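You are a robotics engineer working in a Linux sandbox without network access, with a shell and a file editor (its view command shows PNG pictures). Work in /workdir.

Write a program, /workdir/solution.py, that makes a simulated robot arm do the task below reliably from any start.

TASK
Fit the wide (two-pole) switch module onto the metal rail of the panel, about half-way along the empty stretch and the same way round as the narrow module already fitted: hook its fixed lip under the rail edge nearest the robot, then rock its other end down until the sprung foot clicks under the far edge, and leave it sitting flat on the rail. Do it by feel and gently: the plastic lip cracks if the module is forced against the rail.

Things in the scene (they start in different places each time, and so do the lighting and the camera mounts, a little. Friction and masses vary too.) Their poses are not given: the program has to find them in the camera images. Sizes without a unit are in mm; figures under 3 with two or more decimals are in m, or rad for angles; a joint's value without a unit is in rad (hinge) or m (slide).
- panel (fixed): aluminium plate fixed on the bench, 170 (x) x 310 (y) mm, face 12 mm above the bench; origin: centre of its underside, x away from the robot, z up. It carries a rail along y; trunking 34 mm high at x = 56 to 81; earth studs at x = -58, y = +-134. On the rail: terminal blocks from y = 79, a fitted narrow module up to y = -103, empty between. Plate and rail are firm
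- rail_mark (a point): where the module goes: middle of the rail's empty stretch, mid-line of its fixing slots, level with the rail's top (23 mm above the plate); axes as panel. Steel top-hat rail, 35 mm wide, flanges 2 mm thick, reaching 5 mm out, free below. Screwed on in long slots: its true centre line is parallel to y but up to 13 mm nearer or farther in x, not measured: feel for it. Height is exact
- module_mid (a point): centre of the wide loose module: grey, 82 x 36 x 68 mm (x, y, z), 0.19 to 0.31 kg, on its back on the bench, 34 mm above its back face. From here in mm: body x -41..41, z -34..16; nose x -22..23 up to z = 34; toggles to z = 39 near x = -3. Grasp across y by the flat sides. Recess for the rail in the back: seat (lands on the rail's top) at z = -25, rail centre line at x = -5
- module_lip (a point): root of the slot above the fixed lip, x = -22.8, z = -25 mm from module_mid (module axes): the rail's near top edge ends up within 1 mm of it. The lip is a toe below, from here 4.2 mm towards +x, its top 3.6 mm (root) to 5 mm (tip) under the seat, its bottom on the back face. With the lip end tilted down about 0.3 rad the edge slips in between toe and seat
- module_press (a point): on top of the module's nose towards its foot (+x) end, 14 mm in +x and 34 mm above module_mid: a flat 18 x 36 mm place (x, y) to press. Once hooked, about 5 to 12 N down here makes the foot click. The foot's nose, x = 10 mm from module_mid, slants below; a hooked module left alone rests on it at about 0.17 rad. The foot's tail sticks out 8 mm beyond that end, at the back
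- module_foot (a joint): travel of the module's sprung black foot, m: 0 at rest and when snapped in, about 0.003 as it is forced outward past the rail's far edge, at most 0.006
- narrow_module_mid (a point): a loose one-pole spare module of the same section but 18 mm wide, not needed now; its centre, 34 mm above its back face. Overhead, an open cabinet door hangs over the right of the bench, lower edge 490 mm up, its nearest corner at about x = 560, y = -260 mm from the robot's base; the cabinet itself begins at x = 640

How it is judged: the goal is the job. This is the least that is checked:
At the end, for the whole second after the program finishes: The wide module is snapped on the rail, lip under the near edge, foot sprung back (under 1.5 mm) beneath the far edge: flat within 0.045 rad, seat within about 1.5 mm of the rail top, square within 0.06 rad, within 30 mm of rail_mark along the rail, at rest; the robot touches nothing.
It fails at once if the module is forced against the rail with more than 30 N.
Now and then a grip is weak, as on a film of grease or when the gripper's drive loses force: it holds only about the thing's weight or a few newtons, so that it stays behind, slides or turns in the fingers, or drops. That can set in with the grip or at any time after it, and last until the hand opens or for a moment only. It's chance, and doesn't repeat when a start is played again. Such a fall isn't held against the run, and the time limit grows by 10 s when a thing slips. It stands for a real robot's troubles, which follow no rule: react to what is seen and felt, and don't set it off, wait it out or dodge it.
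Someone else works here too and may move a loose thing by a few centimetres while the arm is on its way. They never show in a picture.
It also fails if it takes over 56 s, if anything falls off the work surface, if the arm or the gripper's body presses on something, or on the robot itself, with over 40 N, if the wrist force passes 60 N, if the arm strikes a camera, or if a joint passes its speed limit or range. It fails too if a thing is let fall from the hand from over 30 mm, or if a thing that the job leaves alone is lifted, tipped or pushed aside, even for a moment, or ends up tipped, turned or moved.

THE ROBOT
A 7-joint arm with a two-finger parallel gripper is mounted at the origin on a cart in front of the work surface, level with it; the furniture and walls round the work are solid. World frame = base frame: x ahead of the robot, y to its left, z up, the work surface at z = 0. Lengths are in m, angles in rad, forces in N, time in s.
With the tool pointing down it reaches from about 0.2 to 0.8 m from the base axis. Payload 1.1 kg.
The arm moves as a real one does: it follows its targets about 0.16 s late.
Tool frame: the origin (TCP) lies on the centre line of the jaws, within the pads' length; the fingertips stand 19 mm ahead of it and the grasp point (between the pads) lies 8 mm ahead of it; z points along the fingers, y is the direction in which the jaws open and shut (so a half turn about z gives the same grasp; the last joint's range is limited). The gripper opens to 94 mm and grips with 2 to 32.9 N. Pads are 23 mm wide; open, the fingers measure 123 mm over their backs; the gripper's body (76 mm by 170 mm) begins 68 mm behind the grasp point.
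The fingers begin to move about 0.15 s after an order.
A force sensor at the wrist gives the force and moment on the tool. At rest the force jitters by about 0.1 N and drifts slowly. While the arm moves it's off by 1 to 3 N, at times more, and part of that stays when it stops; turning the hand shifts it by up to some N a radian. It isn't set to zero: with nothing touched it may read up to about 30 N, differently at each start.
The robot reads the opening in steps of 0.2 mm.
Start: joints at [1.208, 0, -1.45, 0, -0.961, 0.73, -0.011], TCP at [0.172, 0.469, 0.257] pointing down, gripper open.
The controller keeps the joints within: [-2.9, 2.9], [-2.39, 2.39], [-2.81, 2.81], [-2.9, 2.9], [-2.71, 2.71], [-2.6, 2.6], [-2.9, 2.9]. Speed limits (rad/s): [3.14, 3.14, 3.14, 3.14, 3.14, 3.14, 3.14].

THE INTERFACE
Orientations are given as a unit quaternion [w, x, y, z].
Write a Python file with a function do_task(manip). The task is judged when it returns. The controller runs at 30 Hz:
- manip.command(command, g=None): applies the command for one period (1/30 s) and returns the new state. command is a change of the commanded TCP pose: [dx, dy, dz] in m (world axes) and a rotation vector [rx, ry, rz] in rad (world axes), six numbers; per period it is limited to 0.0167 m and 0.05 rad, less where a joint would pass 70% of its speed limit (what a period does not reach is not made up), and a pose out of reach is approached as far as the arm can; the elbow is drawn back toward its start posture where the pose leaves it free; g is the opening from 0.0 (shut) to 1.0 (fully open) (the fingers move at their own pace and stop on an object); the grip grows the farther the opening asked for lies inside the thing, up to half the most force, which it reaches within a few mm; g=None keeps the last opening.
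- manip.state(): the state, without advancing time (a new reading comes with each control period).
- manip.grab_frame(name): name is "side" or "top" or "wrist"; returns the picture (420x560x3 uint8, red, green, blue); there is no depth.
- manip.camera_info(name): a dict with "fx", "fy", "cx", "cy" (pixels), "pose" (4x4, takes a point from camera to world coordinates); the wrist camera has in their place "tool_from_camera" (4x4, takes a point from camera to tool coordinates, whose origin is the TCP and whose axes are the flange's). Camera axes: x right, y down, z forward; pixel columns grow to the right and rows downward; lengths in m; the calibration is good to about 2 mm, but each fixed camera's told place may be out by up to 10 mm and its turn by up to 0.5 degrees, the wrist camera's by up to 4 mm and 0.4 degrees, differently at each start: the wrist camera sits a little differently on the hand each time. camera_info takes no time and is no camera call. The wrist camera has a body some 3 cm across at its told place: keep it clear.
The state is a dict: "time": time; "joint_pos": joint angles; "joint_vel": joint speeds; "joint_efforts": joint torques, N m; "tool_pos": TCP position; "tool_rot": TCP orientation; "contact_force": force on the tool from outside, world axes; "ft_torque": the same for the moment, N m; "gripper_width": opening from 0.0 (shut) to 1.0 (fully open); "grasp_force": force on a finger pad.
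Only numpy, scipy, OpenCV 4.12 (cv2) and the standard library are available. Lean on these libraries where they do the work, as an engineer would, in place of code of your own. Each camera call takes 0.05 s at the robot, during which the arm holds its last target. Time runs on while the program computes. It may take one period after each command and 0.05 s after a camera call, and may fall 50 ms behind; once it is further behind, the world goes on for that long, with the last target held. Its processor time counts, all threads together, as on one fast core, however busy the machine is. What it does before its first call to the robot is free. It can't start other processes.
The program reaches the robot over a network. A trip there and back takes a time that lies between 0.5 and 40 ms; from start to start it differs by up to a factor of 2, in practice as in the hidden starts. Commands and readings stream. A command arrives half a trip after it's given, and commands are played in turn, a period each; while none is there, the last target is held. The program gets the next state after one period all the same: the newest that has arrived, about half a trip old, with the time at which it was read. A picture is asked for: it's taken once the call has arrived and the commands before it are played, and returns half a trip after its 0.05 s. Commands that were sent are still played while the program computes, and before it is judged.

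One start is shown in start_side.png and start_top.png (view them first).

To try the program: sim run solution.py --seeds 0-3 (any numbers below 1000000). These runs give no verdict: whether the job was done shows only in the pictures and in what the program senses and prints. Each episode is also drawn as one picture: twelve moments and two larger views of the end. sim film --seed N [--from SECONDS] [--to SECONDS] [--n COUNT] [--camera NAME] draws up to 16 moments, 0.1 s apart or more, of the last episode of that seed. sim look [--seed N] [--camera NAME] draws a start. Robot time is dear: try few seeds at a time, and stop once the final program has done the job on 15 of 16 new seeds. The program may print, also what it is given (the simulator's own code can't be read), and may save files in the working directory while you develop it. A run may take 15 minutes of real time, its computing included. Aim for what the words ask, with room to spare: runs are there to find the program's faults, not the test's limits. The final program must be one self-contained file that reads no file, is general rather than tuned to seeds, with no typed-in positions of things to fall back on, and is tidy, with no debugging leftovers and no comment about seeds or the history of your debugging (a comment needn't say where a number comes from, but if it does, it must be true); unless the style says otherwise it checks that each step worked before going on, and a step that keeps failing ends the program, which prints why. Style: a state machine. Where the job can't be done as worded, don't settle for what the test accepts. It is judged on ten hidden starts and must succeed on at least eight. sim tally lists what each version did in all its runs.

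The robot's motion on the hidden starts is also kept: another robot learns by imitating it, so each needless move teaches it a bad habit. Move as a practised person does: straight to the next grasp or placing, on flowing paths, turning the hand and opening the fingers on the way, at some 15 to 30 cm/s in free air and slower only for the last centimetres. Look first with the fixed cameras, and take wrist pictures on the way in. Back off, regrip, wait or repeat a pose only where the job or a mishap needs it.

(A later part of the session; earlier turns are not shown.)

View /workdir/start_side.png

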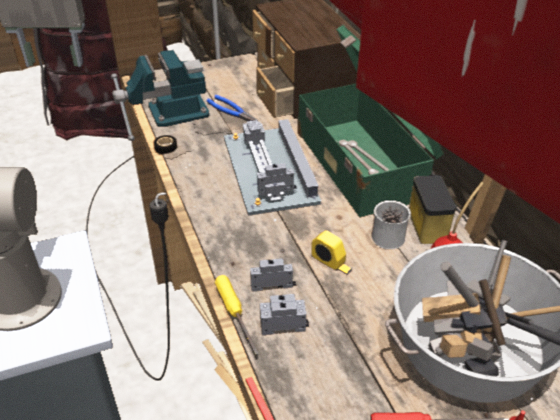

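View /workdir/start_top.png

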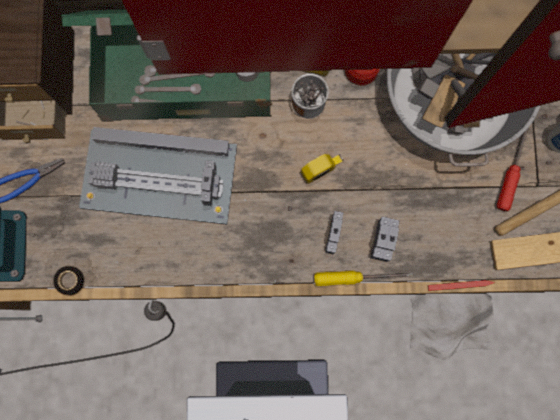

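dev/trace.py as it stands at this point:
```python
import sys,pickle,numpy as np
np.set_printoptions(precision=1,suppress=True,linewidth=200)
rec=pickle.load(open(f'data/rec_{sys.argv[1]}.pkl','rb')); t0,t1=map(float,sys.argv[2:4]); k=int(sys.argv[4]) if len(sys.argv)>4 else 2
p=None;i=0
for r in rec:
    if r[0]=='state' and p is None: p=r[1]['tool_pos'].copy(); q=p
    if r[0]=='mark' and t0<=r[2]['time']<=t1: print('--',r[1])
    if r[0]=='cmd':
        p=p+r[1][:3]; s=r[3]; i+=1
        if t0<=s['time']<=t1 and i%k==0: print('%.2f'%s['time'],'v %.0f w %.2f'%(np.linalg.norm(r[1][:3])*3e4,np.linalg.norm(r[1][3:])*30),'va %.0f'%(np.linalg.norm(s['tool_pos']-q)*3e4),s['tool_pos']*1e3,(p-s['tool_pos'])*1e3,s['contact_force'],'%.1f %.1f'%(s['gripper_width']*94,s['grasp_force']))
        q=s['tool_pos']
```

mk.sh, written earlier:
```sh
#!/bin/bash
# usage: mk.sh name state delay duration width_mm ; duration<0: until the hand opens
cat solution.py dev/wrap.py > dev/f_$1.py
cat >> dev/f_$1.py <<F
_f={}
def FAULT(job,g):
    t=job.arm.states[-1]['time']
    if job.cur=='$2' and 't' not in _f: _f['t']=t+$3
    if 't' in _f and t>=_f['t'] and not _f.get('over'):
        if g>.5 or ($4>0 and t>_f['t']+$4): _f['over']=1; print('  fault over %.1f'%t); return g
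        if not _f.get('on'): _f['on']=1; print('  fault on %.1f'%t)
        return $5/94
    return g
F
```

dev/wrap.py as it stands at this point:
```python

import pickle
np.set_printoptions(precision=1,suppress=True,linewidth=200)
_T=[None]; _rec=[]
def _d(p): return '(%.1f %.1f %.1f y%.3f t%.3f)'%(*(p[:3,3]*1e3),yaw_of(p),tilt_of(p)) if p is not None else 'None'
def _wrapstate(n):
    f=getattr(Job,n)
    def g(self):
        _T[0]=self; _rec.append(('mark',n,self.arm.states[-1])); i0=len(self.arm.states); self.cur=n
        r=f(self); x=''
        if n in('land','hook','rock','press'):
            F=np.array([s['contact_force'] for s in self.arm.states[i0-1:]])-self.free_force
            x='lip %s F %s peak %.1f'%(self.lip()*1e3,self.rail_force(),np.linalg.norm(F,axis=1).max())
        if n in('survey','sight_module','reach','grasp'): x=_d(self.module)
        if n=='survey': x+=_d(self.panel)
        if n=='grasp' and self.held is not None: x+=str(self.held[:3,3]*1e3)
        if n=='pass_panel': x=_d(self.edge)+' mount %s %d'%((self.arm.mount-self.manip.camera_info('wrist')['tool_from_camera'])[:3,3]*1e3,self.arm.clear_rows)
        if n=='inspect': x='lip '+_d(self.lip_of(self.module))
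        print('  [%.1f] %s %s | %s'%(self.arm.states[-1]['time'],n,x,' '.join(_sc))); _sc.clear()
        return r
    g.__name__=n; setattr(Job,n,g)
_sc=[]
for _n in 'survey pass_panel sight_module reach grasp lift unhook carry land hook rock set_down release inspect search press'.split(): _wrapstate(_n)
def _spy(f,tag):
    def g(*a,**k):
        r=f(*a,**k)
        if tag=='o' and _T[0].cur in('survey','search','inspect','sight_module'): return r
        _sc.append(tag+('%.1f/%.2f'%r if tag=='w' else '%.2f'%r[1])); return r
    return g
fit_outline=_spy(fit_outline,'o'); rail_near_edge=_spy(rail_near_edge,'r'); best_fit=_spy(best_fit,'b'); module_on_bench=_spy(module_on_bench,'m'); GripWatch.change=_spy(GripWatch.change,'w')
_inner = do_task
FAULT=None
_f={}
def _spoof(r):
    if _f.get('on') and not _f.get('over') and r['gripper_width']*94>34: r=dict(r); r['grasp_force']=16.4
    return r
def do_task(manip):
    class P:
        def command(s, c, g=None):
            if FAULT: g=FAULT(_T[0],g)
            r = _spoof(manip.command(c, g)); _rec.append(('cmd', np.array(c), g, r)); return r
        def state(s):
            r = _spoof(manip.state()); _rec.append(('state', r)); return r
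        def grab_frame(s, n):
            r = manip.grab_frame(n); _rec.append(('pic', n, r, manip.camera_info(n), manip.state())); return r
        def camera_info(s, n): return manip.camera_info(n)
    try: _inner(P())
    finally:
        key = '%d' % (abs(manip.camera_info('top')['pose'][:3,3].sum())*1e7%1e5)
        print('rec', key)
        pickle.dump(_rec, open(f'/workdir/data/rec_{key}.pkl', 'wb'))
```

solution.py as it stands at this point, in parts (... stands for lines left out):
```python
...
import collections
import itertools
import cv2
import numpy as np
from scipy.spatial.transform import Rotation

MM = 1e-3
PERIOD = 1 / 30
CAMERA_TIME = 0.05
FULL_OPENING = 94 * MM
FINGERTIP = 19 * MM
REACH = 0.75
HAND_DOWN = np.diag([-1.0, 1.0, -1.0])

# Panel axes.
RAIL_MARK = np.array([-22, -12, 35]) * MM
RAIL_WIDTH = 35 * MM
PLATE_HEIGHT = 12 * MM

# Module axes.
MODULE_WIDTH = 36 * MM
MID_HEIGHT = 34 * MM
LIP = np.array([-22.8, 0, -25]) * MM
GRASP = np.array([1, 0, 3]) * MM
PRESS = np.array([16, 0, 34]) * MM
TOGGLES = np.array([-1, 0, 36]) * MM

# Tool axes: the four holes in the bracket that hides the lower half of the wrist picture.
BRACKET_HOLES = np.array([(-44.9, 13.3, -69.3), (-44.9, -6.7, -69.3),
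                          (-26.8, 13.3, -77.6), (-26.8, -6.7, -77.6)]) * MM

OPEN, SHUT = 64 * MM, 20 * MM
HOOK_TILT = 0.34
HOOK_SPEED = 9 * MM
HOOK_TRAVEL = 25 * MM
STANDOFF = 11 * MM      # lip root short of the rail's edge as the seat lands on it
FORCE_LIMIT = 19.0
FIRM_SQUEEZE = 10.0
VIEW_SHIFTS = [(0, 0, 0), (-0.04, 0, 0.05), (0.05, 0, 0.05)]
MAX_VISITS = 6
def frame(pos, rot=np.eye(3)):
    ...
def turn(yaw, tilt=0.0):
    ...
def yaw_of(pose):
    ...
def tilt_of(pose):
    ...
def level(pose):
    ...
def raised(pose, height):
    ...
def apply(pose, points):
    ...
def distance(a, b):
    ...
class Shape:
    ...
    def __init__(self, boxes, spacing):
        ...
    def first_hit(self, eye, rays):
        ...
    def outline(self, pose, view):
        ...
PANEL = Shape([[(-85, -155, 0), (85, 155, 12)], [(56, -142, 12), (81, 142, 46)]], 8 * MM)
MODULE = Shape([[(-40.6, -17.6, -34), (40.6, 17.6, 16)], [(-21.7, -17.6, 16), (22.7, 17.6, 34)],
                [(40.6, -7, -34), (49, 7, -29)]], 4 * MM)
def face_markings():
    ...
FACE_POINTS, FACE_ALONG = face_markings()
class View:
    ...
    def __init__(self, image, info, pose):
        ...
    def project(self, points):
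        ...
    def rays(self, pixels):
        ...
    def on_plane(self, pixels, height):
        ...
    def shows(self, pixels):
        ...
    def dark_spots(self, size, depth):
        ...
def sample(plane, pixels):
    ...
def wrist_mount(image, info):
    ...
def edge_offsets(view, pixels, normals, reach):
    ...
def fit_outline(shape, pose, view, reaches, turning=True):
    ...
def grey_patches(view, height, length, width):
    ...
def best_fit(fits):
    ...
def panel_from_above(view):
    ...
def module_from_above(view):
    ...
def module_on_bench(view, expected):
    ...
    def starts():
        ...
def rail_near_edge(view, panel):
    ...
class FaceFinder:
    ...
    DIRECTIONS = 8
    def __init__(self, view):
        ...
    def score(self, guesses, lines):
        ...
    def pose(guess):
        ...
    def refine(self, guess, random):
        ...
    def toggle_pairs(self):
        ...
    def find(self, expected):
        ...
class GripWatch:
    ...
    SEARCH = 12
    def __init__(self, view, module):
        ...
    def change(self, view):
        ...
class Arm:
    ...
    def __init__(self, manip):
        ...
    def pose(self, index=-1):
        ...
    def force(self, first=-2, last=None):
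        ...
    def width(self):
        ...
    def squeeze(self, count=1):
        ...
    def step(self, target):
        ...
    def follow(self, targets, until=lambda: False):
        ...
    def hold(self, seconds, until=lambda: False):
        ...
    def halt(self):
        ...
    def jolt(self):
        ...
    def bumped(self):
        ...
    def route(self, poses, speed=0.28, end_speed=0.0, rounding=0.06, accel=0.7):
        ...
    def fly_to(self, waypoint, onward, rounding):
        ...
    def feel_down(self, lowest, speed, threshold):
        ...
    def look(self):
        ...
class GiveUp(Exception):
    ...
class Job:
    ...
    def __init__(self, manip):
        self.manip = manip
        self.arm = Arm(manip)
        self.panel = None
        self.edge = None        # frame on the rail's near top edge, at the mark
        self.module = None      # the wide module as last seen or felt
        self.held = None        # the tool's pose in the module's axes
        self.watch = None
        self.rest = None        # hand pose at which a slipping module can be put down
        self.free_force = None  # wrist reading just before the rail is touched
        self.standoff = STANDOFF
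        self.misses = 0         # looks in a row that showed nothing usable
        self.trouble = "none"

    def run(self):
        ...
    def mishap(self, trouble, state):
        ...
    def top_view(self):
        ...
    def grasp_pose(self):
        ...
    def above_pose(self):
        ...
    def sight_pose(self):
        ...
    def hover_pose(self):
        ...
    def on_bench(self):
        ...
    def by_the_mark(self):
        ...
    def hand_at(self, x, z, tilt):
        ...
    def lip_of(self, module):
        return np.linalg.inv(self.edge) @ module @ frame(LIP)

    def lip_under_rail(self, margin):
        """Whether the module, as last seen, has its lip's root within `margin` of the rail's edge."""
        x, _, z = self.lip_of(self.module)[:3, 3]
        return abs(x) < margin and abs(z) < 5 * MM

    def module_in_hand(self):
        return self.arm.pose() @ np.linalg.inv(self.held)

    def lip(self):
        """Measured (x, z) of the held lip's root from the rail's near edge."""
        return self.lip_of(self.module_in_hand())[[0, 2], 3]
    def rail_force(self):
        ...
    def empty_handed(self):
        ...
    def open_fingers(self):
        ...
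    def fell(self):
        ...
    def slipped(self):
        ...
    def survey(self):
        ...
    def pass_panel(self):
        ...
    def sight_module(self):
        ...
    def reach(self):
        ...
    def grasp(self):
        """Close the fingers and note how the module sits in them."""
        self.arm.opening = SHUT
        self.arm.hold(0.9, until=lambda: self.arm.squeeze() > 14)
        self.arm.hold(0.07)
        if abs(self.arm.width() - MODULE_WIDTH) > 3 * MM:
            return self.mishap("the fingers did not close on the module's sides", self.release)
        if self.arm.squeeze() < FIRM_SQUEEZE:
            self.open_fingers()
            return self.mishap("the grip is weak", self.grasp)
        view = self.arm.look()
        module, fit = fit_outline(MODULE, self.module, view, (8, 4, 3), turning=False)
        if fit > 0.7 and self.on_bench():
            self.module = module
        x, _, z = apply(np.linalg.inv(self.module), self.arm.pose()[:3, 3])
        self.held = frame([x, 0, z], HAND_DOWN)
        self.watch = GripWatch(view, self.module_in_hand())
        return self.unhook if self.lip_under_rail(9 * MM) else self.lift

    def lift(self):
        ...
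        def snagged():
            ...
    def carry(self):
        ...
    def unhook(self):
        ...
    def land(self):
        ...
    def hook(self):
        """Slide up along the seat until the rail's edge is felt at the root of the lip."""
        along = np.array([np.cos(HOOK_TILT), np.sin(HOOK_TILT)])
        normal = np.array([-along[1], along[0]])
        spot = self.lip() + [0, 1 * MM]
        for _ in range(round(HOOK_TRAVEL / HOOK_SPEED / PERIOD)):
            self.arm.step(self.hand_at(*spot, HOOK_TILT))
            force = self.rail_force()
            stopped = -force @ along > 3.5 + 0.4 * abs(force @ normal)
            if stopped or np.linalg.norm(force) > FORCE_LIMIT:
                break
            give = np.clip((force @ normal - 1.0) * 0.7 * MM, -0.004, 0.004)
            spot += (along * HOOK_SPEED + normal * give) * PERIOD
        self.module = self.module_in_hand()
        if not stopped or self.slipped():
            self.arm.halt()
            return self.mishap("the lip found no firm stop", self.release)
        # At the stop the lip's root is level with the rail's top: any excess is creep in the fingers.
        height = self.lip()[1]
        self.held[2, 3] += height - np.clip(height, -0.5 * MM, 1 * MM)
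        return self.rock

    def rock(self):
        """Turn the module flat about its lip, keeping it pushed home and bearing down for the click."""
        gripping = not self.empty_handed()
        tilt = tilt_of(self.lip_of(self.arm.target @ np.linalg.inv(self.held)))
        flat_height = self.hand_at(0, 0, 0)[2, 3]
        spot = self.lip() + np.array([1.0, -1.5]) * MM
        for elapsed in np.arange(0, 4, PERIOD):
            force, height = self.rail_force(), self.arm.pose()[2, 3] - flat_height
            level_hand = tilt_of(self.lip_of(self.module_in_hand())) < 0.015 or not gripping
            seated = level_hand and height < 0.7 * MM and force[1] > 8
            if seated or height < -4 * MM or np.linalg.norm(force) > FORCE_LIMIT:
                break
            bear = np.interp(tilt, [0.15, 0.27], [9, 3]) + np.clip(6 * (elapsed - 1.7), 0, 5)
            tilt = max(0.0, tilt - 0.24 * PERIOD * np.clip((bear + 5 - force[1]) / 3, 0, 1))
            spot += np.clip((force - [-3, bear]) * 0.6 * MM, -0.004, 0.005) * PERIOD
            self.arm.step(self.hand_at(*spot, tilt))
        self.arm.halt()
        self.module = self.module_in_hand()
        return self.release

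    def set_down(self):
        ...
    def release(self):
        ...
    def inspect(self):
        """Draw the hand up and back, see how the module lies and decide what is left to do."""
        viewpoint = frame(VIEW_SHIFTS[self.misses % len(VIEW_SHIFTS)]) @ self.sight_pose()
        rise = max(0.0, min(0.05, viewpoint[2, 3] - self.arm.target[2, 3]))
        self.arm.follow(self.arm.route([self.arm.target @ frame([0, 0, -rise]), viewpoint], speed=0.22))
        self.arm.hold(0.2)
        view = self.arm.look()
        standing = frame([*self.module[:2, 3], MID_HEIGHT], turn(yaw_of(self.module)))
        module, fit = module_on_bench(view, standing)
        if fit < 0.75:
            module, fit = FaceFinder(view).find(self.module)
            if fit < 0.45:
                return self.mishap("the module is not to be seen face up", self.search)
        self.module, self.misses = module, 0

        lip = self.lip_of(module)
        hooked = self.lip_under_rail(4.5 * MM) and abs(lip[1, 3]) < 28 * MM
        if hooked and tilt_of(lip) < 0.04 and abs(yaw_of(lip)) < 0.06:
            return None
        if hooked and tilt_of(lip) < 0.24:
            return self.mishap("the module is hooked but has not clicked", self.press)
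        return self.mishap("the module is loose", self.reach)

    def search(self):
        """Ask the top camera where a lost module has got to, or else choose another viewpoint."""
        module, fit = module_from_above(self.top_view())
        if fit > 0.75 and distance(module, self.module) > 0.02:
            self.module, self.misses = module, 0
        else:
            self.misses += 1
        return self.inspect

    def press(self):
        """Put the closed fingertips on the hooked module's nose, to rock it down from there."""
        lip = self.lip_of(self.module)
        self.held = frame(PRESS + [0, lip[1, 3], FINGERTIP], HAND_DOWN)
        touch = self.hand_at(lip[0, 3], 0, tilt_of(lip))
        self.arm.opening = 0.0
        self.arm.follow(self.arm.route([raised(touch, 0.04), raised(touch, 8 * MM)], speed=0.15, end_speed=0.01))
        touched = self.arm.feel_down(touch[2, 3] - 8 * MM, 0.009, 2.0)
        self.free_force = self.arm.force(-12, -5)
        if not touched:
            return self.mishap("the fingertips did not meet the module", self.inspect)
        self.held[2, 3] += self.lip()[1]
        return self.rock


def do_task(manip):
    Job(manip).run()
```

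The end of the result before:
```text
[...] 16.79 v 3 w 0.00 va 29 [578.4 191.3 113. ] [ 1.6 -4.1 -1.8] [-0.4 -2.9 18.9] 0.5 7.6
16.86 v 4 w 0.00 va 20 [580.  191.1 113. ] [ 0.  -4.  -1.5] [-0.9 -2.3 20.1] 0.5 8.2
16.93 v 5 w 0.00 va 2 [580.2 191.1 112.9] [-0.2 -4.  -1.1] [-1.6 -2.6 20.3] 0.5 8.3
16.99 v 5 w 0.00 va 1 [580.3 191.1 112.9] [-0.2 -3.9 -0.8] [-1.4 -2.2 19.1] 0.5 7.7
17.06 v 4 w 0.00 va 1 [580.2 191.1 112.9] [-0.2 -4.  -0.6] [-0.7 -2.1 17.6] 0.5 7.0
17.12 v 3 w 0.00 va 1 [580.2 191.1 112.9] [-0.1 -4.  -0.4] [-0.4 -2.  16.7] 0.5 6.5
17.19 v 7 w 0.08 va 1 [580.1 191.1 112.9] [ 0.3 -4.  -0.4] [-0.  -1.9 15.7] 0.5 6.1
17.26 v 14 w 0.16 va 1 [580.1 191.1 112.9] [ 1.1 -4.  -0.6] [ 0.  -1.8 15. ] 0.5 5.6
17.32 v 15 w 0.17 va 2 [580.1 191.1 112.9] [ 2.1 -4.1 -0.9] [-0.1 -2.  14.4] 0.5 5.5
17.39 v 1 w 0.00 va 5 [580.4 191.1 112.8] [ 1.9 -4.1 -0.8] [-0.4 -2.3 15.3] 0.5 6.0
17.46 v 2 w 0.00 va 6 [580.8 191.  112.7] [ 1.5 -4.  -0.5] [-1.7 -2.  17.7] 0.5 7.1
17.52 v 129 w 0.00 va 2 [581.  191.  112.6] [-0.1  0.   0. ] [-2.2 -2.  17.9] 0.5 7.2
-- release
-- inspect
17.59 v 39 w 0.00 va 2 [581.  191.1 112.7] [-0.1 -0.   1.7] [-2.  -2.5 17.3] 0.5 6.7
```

```bash
cd /workdir; python3 - <<'E'
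s=open('solution.py').read()
a="        self.held[2, 3] += self.lip()[1]\n        return self.rock"
assert a in s
open('solution.py','w').write(s.replace(a,"        return self.rock"))
E
dev/mk.sh C rock 0.1 -1 36.6; sim run dev/f_C.py --seeds 34 | tail -14
```

```text
      fault on 11.5
      [13.1] rock lip [ 3.2 -4.4] F [-0.6  3.1] peak 6.4 | 
      fault over 13.1
      [13.4] release  | 
    14.6 s: the module is hooked but has not clicked; next: press
      [14.6] inspect lip (0.9 0.5 1.5 y-0.003 t0.174) | b0.56 m0.56 b0.74
      [17.0] press lip [ 1.9 -0.8] F [0.  2.3] peak 2.8 | 
      [17.5] rock lip [ 4.8 -3.3] F [-1.3 12.3] peak 14.5 | 
      [17.5] release  | 
      [18.6] inspect lip (-1.5 3.4 0.4 y-0.042 t0.003) | b0.42 m0.42 b0.75
    Done: the module is on the rail, tilt 0.003 rad, skew -0.042 rad, lip -1.5 mm from the edge and 0.4 mm over it, 3.4 mm from the mark.
    rec 81950
seed 34 drawn, picture: /workdir/pics/film_28_34.png
1 run
```

```bash
cd /workdir; cp solution.py dev/with_press.py; python3 - <<'E'
s=open('solution.py').read()
def rep(a,b):
    global s
    assert s.count(a)==1,a
    s=s.replace(a,b)
def block(a,b,new):
    global s
    i=s.index(a); j=s.index(b,i); s=s[:i]+new+s[j:]
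block("\n    def press(self):","\n\ndef do_task","")
rep("FINGERTIP = 19 * MM\n",""); rep("PRESS = np.array([16, 0, 34]) * MM\n","")
block("        lip = self.lip_of(module)\n        hooked","    def search",'''        if not self.hooked():
            return self.mishap("the module is loose", self.reach)
        lip = self.lip_of(module)
        if tilt_of(lip) < 0.04 and abs(yaw_of(lip)) < 0.04:
            return None
        # The fingers are to square it to the rail, on which its lip rests.
        self.module = self.edge @ frame([lip[0, 3], lip[1, 3], 0], turn(0, tilt_of(lip))) @ frame(-LIP)
        return self.mishap("the module is hooked but not flat and square", self.reach)

''')
rep("""    def module_in_hand(self):""","""    def hooked(self):
        lip = self.lip_of(self.module)
        return self.lip_under_rail(4.5 * MM) and abs(lip[1, 3]) < 28 * MM and tilt_of(lip) < 0.24

    def module_in_hand(self):""")
rep("""        self.arm.opening = SHUT
        self.arm.hold(0.9,""","""        self.arm.opening = SHUT
        self.arm.hold(0.17)
        self.free_force = self.arm.force(-3)
        self.arm.hold(0.7,""")
rep("""        return self.unhook if self.lip""","""        if self.hooked():
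            self.held[1, 3] = self.lip_of(self.module)[1, 3]    # keeps its place along the rail
            return self.rock
        return self.unhook if self.lip""")
rep("        gripping = not self.empty_handed()\n","")
rep(" < 0.015 or not gripping"," < 0.015")
rep("# wrist reading just before the rail is touched","# wrist reading while the hand bears on nothing")
open('solution.py','w').write(s)
E
sed -i "s/inspect search press'/inspect search'/" dev/wrap.py; dev/mk.sh C rock 0.1 -1 36.6; dev/mk.sh H hook 0.9 -1 36.6; sim run dev/f_C.py --seeds 34 | tail -16;  sim run dev/f_H.py --seeds 35 | tail -22; tail -25 solution.py
```

```text
      [10.6] hook lip [0.1 1.3] F [-5.4 -0.9] peak 8.9 | w1.4/0.79
      fault on 10.7
      [12.5] rock lip [ 3.1 -4.2] F [-0.6  2.9] peak 6.7 | 
      fault over 12.5
      [12.8] release  | 
    14.0 s: the module is hooked but not flat and square; next: reach
      [14.0] inspect lip (0.9 0.5 0.0 y0.000 t0.174) | b0.43 m0.43 b0.73
      [15.2] reach (548.9 214.9 63.6 y0.060 t0.174) | 
      [15.7] grasp (548.9 214.9 63.6 y0.060 t0.174)[1.1 0.5 4.4] | o0.00
      [17.0] rock lip [ 3.4 -0.4] F [-3.5 11.1] peak 18.6 | 
      [17.3] release  | 
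      [18.5] inspect lip (0.5 -0.4 -0.2 y-0.002 t0.006) | b0.39 m0.39 b0.78
    Done: the module is on the rail, tilt 0.006 rad, skew -0.002 rad, lip 0.5 mm from the edge and -0.2 mm over it, -0.4 mm from the mark.
    rec 81950
seed 34 drawn, picture: /workdir/pics/film_29_34.png
1 run
      [22.8] unhook  | 
      [23.1] release  | 
    24.3 s: the module is loose; next: reach
      [24.3] inspect lip (-6.2 11.0 -0.3 y0.010 t0.281) | b0.39 m0.39 b0.73
      [25.6] reach (541.4 182.4 65.0 y0.173 t0.281) | 
      [26.1] grasp (541.4 182.4 65.0 y0.173 t0.281)[1.8 0.  4.4] | o0.00
    26.4 s: the module is caught on the rail; next: release
      [26.4] unhook  | 
      [26.7] release  | 
    27.9 s: the module is loose; next: reach
      [27.9] inspect lip (-6.4 13.8 -0.4 y0.015 t0.283) | b0.38 m0.38 b0.74
      [29.2] reach (540.6 185.1 65.0 y0.178 t0.283) | 
      [29.7] grasp (540.6 185.1 65.0 y0.178 t0.283)[1.8 0.  4.4] | o0.00
    29.9 s: the module is caught on the rail; next: release
      [29.9] unhook  | 
      [30.2] release  | 
    31.4 s: the module is loose; next: reach
      [31.4] inspect lip (-6.4 16.6 0.5 y0.018 t0.290) | b0.44 m0.44 b0.73
    Stopped: 'reach' keeps failing; last trouble: the module is loose
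    rec 72489
seed 35 drawn, picture: /workdir/pics/film_30_35.png
1 run
            if fit < 0.45:
                return self.mishap("the module is not to be seen face up", self.search)
        self.module, self.misses = module, 0

        if not self.hooked():
            return self.mishap("the module is loose", self.reach)
        lip = self.lip_of(module)
        if tilt_of(lip) < 0.04 and abs(yaw_of(lip)) < 0.04:
            return None
        # The fingers are to square it to the rail, on which its lip rests.
        self.module = self.edge @ frame([lip[0, 3], lip[1, 3], 0], turn(0, tilt_of(lip))) @ frame(-LIP)
        return self.mishap("the module is hooked but not flat and square", self.reach)

    def search(self):
        """Ask the top camera where a lost module has got to, or else choose another viewpoint."""
        module, fit = module_from_above(self.top_view())
        if fit > 0.75 and distance(module, self.module) > 0.02:
            self.module, self.misses = module, 0
        else:
            self.misses += 1
        return self.inspect


def do_task(manip):
    Job(manip).run()
```

```bash
cd /workdir; python3 dev/trace.py 72489 25.0 27 1; python3 dev/trace.py 81950 15.0 17.1 2
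```

```text
25.02 v 139 w 0.52 va 116 [501.2 171.7 159.7] [ 12.9   5.4 -15.5] [-2.7  0.5 -0.5] 63.9 0.0
25.05 v 144 w 0.45 va 118 [504. 172. 157.] [ 12.7   5.7 -16.7] [-2.3 -0.2 -1.1] 63.9 0.0
25.08 v 149 w 0.39 va 121 [506.9 172.5 154.2] [ 12.4   5.8 -18.2] [-2.3 -0.1 -1.1] 63.9 0.0
25.12 v 152 w 0.32 va 125 [509.7 173.  151.1] [ 11.9   5.8 -19.6] [-2.6  0.1 -0.5] 63.9 0.0
25.15 v 155 w 0.24 va 129 [512.4 173.5 147.9] [ 11.4   5.7 -21. ] [-2.6  0.2 -0.6] 63.9 0.0
25.18 v 157 w 0.17 va 134 [515.  174.1 144.3] [ 10.7   5.5 -22.3] [-2.6 -1.1  0.1] 63.9 0.0
25.22 v 159 w 0.10 va 138 [517.5 174.6 140.5] [  9.9   5.3 -23.5] [-2.6 -1.3  0.2] 63.9 0.0
25.25 v 159 w 0.04 va 140 [519.9 175.1 136.4] [  9.2   5.1 -24.5] [-2.1  0.  -1.8] 63.9 0.0
25.28 v 160 w 0.00 va 123 [522.1 175.5 133. ] [  8.4   4.9 -26.2] [-3.2 -0.1 -1.9] 63.9 0.0
25.32 v 160 w 0.00 va 118 [524.4 176.  129.9] [  7.5   4.7 -28.2] [-4.2 -0.2 -0.5] 63.9 0.0
25.35 v 160 w 0.00 va 125 [526.7 176.6 126.5] [  6.7   4.4 -29.9] [-3.7  0.1  0.1] 63.9 0.0
25.38 v 160 w 0.00 va 137 [529.  177.1 122.5] [  5.9   4.1 -31. ] [-3.6  0.2  0. ] 63.9 0.0
25.42 v 160 w 0.00 va 152 [531.  177.6 117.9] [  5.3   3.9 -31.5] [-3.2 -0.2  0.4] 63.9 0.0
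25.45 v 150 w 0.00 va 164 [532.7 178.1 112.7] [  4.9   3.6 -31.2] [-3.8 -0.7 -0. ] 63.9 0.0
25.48 v 128 w 0.00 va 173 [534.1 178.6 107.2] [  4.7   3.3 -29.7] [-3.7  0.6 -0.1] 63.9 0.0
25.52 v 104 w 0.00 va 176 [535.3 179.2 101.4] [  4.5   2.9 -27.3] [-3.3  0.1 -0.4] 63.9 0.0
25.55 v 81 w 0.00 va 176 [536.4 179.7  95.7] [  4.2   2.5 -24.1] [-4.1 -0.1 -2.3] 63.9 0.0
25.58 v 54 w 0.00 va 167 [537.3 180.2  90.2] [  3.8   2.1 -20.4] [-3.1 -0.1 -2.1] 63.9 0.0
25.62 v 26 w 0.00 va 153 [538.  180.6  85.2] [  3.2   1.8 -16.2] [-3.2 -0.5 -1.7] 63.9 0.0
25.65 v 26 w 0.00 va 134 [538.7 181.   80.8] [  2.8   1.4 -12.6] [-3.1 -0.1 -1.8] 63.9 0.0
-- grasp
25.68 v 0 w 0.00 va 112 [539.2 181.3  77.1] [ 2.2  1.1 -8.9] [-3.1 -0.3 -1.1] 63.9 0.0
25.72 v 0 w 0.00 va 87 [539.7 181.6  74.2] [ 1.8  0.8 -6.1] [-2.6 -0.6 -1.4] 63.9 0.0
25.75 v 0 w 0.00 va 63 [540.1 181.8  72.2] [ 1.4  0.6 -4. ] [-3.1 -0.3 -0.7] 63.9 0.0
25.78 v 0 w 0.00 va 42 [540.5 182.   70.8] [ 1.   0.4 -2.6] [-2.9  0.1 -1.4] 63.9 0.0
25.82 v 0 w 0.00 va 26 [540.8 182.2  70.1] [ 0.7  0.2 -1.9] [-3.3 -0.2 -1.4] 63.9 0.0
25.85 v 0 w 0.00 va 15 [541.1 182.4  69.7] [ 0.4 -0.  -1.5] [-3.4 -0.  -0.9] 61.7 0.0
25.88 v 0 w 0.00 va 10 [541.4 182.6  69.7] [ 0.1 -0.2 -1.5] [-3.7  0.1 -1. ] 57.1 0.0
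25.92 v 0 w 0.00 va 8 [541.6 182.7  69.7] [-0.1 -0.3 -1.5] [-3.8 -0.1 -1.3] 51.5 0.0
25.95 v 0 w 0.00 va 6 [541.8 182.8  69.8] [-0.3 -0.5 -1.6] [-3.5 -0.1 -1.3] 45.1 0.0
25.98 v 0 w 0.00 va 4 [541.9 182.7  69.8] [-0.4 -0.3 -1.6] [-3.7 -1.6 -0.9] 38.6 0.0
26.02 v 0 w 0.00 va 2 [541.9 182.8  69.8] [-0.4 -0.4 -1.6] [-4.2  0.8  0.1] 36.1 16.3
26.05 v 0 w 0.00 va 1 [541.8 182.8  69.8] [-0.4 -0.4 -1.6] [-4.  -0.5  0.6] 36.1 16.3
26.08 v 0 w 0.00 va 1 [541.8 182.8  69.8] [-0.4 -0.4 -1.6] [-3.8 -0.6  0.5] 36.1 16.3
-- unhook
26.18 v 6 w 0.03 va 1 [541.9 182.8  69.8] [-0.5 -0.6 -1.5] [-4.6 -1.3  1.1] 36.1 16.3
26.22 v 6 w 0.03 va 1 [541.9 182.8  69.7] [-0.5 -0.8 -1.5] [-4.6 -1.1  1.9] 36.1 16.3
26.25 v 8 w 0.04 va 0 [541.9 182.8  69.7] [-0.6 -1.  -1.5] [-4.8 -1.1  2.4] 36.1 16.3
26.28 v 12 w 0.06 va 1 [541.9 182.8  69.7] [-0.8 -1.4 -1.4] [-5.6 -1.6  4.6] 36.1 16.3
26.32 v 12 w 0.06 va 2 [541.9 182.8  69.6] [-1.  -1.8 -1.3] [-6.3 -2.   7.8] 36.1 16.3
26.35 v 12 w 0.06 va 2 [542.  182.8  69.6] [-1.2 -2.1 -1.1] [-8.1 -1.2 11.5] 36.1 16.3
26.38 v 80 w 0.00 va 2 [542.  182.8  69.5] [-0.   0.   0.1] [-10.2  -1.4  16.6] 36.1 16.3
-- release
26.42 v 0 w 0.00 va 3 [542.1 182.7  69.4] [-0.1  0.1  0.1] [-11.1  -1.6  19.2] 36.1 16.4
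26.45 v 0 w 0.00 va 1 [542.2 182.7  69.5] [-0.2  0.1  0.1] [-11.3  -1.   17.4] 36.1 16.3
26.48 v 0 w 0.00 va 2 [542.2 182.7  69.5] [-0.2  0.1  0.1] [-11.1  -1.3  16.9] 36.1 16.3
26.52 v 0 w 0.00 va 1 [542.2 182.7  69.5] [-0.2  0.1  0.1] [-11.   -1.9  16.7] 36.1 16.3
26.55 v 0 w 0.00 va 1 [542.2 182.7  69.5] [-0.2  0.   0.1] [-10.6  -2.3  16.3] 36.1 16.3
26.58 v 0 w 0.00 va 19 [542.4 182.9  68.9] [-0.4 -0.2  0.6] [-3.4  0.3 -1.8] 38.3 0.0
26.62 v 0 w 0.00 va 14 [542.2 183.1  68.5] [-0.2 -0.3  1. ] [-3.1  0.2 -0.5] 43.0 0.0
26.65 v 0 w 0.00 va 20 [541.8 183.   68. ] [ 0.2 -0.2  1.6] [-3.5  0.1 -0.7] 48.6 0.0
26.68 v 0 w 0.00 va 16 [541.4 182.9  67.6] [ 0.6 -0.2  1.9] [-3.8 -0.3 -1. ] 54.9 0.0
-- inspect
26.72 v 11 w 0.00 va 5 [541.3 182.9  67.5] [ 0.6 -0.2  2.4] [-3.8 -0.3 -0.7] 59.5 0.0
26.75 v 40 w 0.00 va 2 [541.3 182.9  67.5] [ 0.2 -0.2  3.7] [-3.8 -0.6 -1. ] 61.7 0.0
26.78 v 60 w 0.01 va 1 [541.3 182.9  67.5] [-0.4 -0.4  5.6] [-3.7 -0.1 -0.8] 63.0 0.0
26.82 v 71 w 0.01 va 1 [541.3 183.   67.5] [-1.  -0.5  7.9] [-3.6 -0.3 -0.9] 63.5 0.0
26.85 v 98 w 0.03 va 7 [541.3 183.   67.7] [-2.1 -0.7 10.8] [-4.  -0.5 -1.9] 63.7 0.0
26.88 v 123 w 0.05 va 29 [541.6 183.1  68.6] [-3.7 -1.1 13.7] [-3.6 -0.6 -1.7] 63.9 0.0
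26.92 v 146 w 0.09 va 48 [541.8 183.3  70.2] [-5.6 -1.5 16.7] [-2.8 -0.8 -1.4] 63.9 0.0
26.95 v 167 w 0.14 va 61 [541.4 183.2  72.2] [-7.1 -1.8 19.9] [-3.1 -0.6 -1.2] 63.9 0.0
26.98 v 187 w 0.20 va 80 [540.  182.7  74.4] [-8.1 -1.7 23.5] [-2.5  0.3 -0.9] 63.9 0.0
15.01 v 145 w 0.00 va 177 [541.6 216.5 110.6] [  5.4  -1.8 -30.7] [-5.9  3.4  5.5] 63.9 0.0
15.07 v 100 w 0.00 va 177 [543.4 216.9  98.8] [  4.9  -2.1 -26.2] [-6.8  3.   5.8] 63.9 0.0
15.14 v 52 w 0.00 va 162 [544.8 217.3  87.8] [  4.3  -2.4 -19.5] [-7.2  4.3  4.7] 63.9 0.0
15.21 v 25 w 0.00 va 128 [545.7 217.6  78.7] [  3.6  -2.7 -12. ] [-7.2  3.4  4.4] 63.9 0.0
-- grasp
15.28 v 0 w 0.00 va 83 [546.4 217.8  72.5] [ 2.9 -2.9 -5.8] [-7.   3.7  5.5] 63.9 0.0
15.34 v 0 w 0.00 va 40 [547.1 218.   69.3] [ 2.3 -3.1 -2.6] [-6.9  3.3  4.8] 63.9 0.0
15.41 v 0 w 0.00 va 14 [547.7 218.2  68.2] [ 1.7 -3.3 -1.5] [-7.1  3.3  5.8] 61.7 0.0
15.47 v 0 w 0.00 va 13 [548.4 217.9  68.1] [ 1.  -3.1 -1.4] [-6.5  3.2  5.8] 51.5 0.0
15.54 v 0 w 0.00 va 16 [548.9 217.1  68.2] [ 0.4 -2.2 -1.5] [-7.   2.7  5.7] 38.6 0.1
15.61 v 0 w 0.00 va 7 [549.  216.6  68.1] [ 0.3 -1.7 -1.4] [-8.4  4.6  6.3] 35.9 16.4
-- rock
15.74 v 38 w 0.24 va 10 [549.1 216.1  68.1] [ 1.4 -1.1 -1.8] [-10.2   5.5   6.7] 35.9 16.4
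15.81 v 11 w 0.24 va 6 [549.3 215.9  68. ] [ 1.8 -0.9 -2.2] [-12.2   5.7  14.4] 35.9 16.4
15.88 v 8 w 0.24 va 23 [550.3 215.3  67.1] [ 1.2 -0.3 -1.8] [-9.3  7.  16.9] 35.9 16.5
15.94 v 6 w 0.18 va 15 [551.  214.7  66.6] [ 0.9  0.3 -1.4] [-10.6   6.1  16.1] 35.9 16.5
16.01 v 8 w 0.24 va 21 [552.  214.8  65.9] [ 0.3  0.3 -0.9] [-8.5  5.3 12.9] 35.9 16.5
16.07 v 10 w 0.24 va 17 [553.  214.7  65.1] [-0.1  0.4 -0.5] [-8.5  5.3 13.8] 35.9 16.5
16.14 v 10 w 0.24 va 9 [553.6 214.7  64.8] [-0.1  0.4 -0.5] [-9.   5.7 13.3] 35.9 16.5
16.21 v 10 w 0.24 va 10 [554.  214.5  64.4] [-0.   0.6 -0.5] [-7.9  5.4 13.3] 35.9 16.5
16.27 v 10 w 0.24 va 10 [554.6 214.4  64. ] [-0.1  0.8 -0.5] [-8.   5.4 13. ] 35.9 16.5
16.34 v 9 w 0.24 va 8 [555.1 214.4  64. ] [ 0.   0.8 -0.9] [-10.8   4.6  16.5] 35.9 16.5
16.41 v 4 w 0.14 va 8 [555.6 214.5  64.1] [-0.2  0.8 -1.1] [-12.1   4.3  19. ] 35.9 16.5
16.48 v 4 w 0.00 va 7 [556.1 214.5  64.2] [-0.7  0.8 -1.1] [-12.1   4.5  21.4] 35.9 16.5
16.54 v 5 w 0.00 va 5 [556.5 214.5  64.3] [-1.2  0.7 -0.9] [-12.8   4.3  22.7] 35.9 16.5
16.61 v 5 w 0.00 va 2 [556.6 214.5  64.4] [-1.5  0.7 -0.6] [-13.4   4.3  22.1] 35.9 16.5
16.68 v 5 w 0.00 va 1 [556.7 214.5  64.4] [-1.7  0.7 -0.3] [-12.8   4.5  20.1] 35.9 16.5
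16.74 v 4 w 0.00 va 0 [556.7 214.5  64.4] [-1.8  0.7 -0. ] [-11.7   4.6  18.2] 35.9 16.5
16.81 v 3 w 0.12 va 1 [556.6 214.5  64.4] [-1.7  0.7 -0. ] [-10.9   4.9  17. ] 35.9 16.5
16.88 v 2 w 0.08 va 1 [556.6 214.5  64.4] [-1.5  0.7 -0.1] [-10.1   5.   14.9] 35.9 16.5
16.94 v 0 w 0.00 va 1 [556.7 214.5  64.4] [-1.5  0.7 -0.1] [-9.8  5.1 15.2] 35.9 16.5
17.01 v 1 w 0.00 va 1 [556.7 214.5  64.4] [-1.6  0.7 -0. ] [-10.4   5.   16.1] 35.9 16.5
-- release
17.07 v 0 w 0.00 va 1 [556.7 214.5  64.3] [-0.   0.   0.1] [-10.6   5.2  16.4] 35.9 16.4
```

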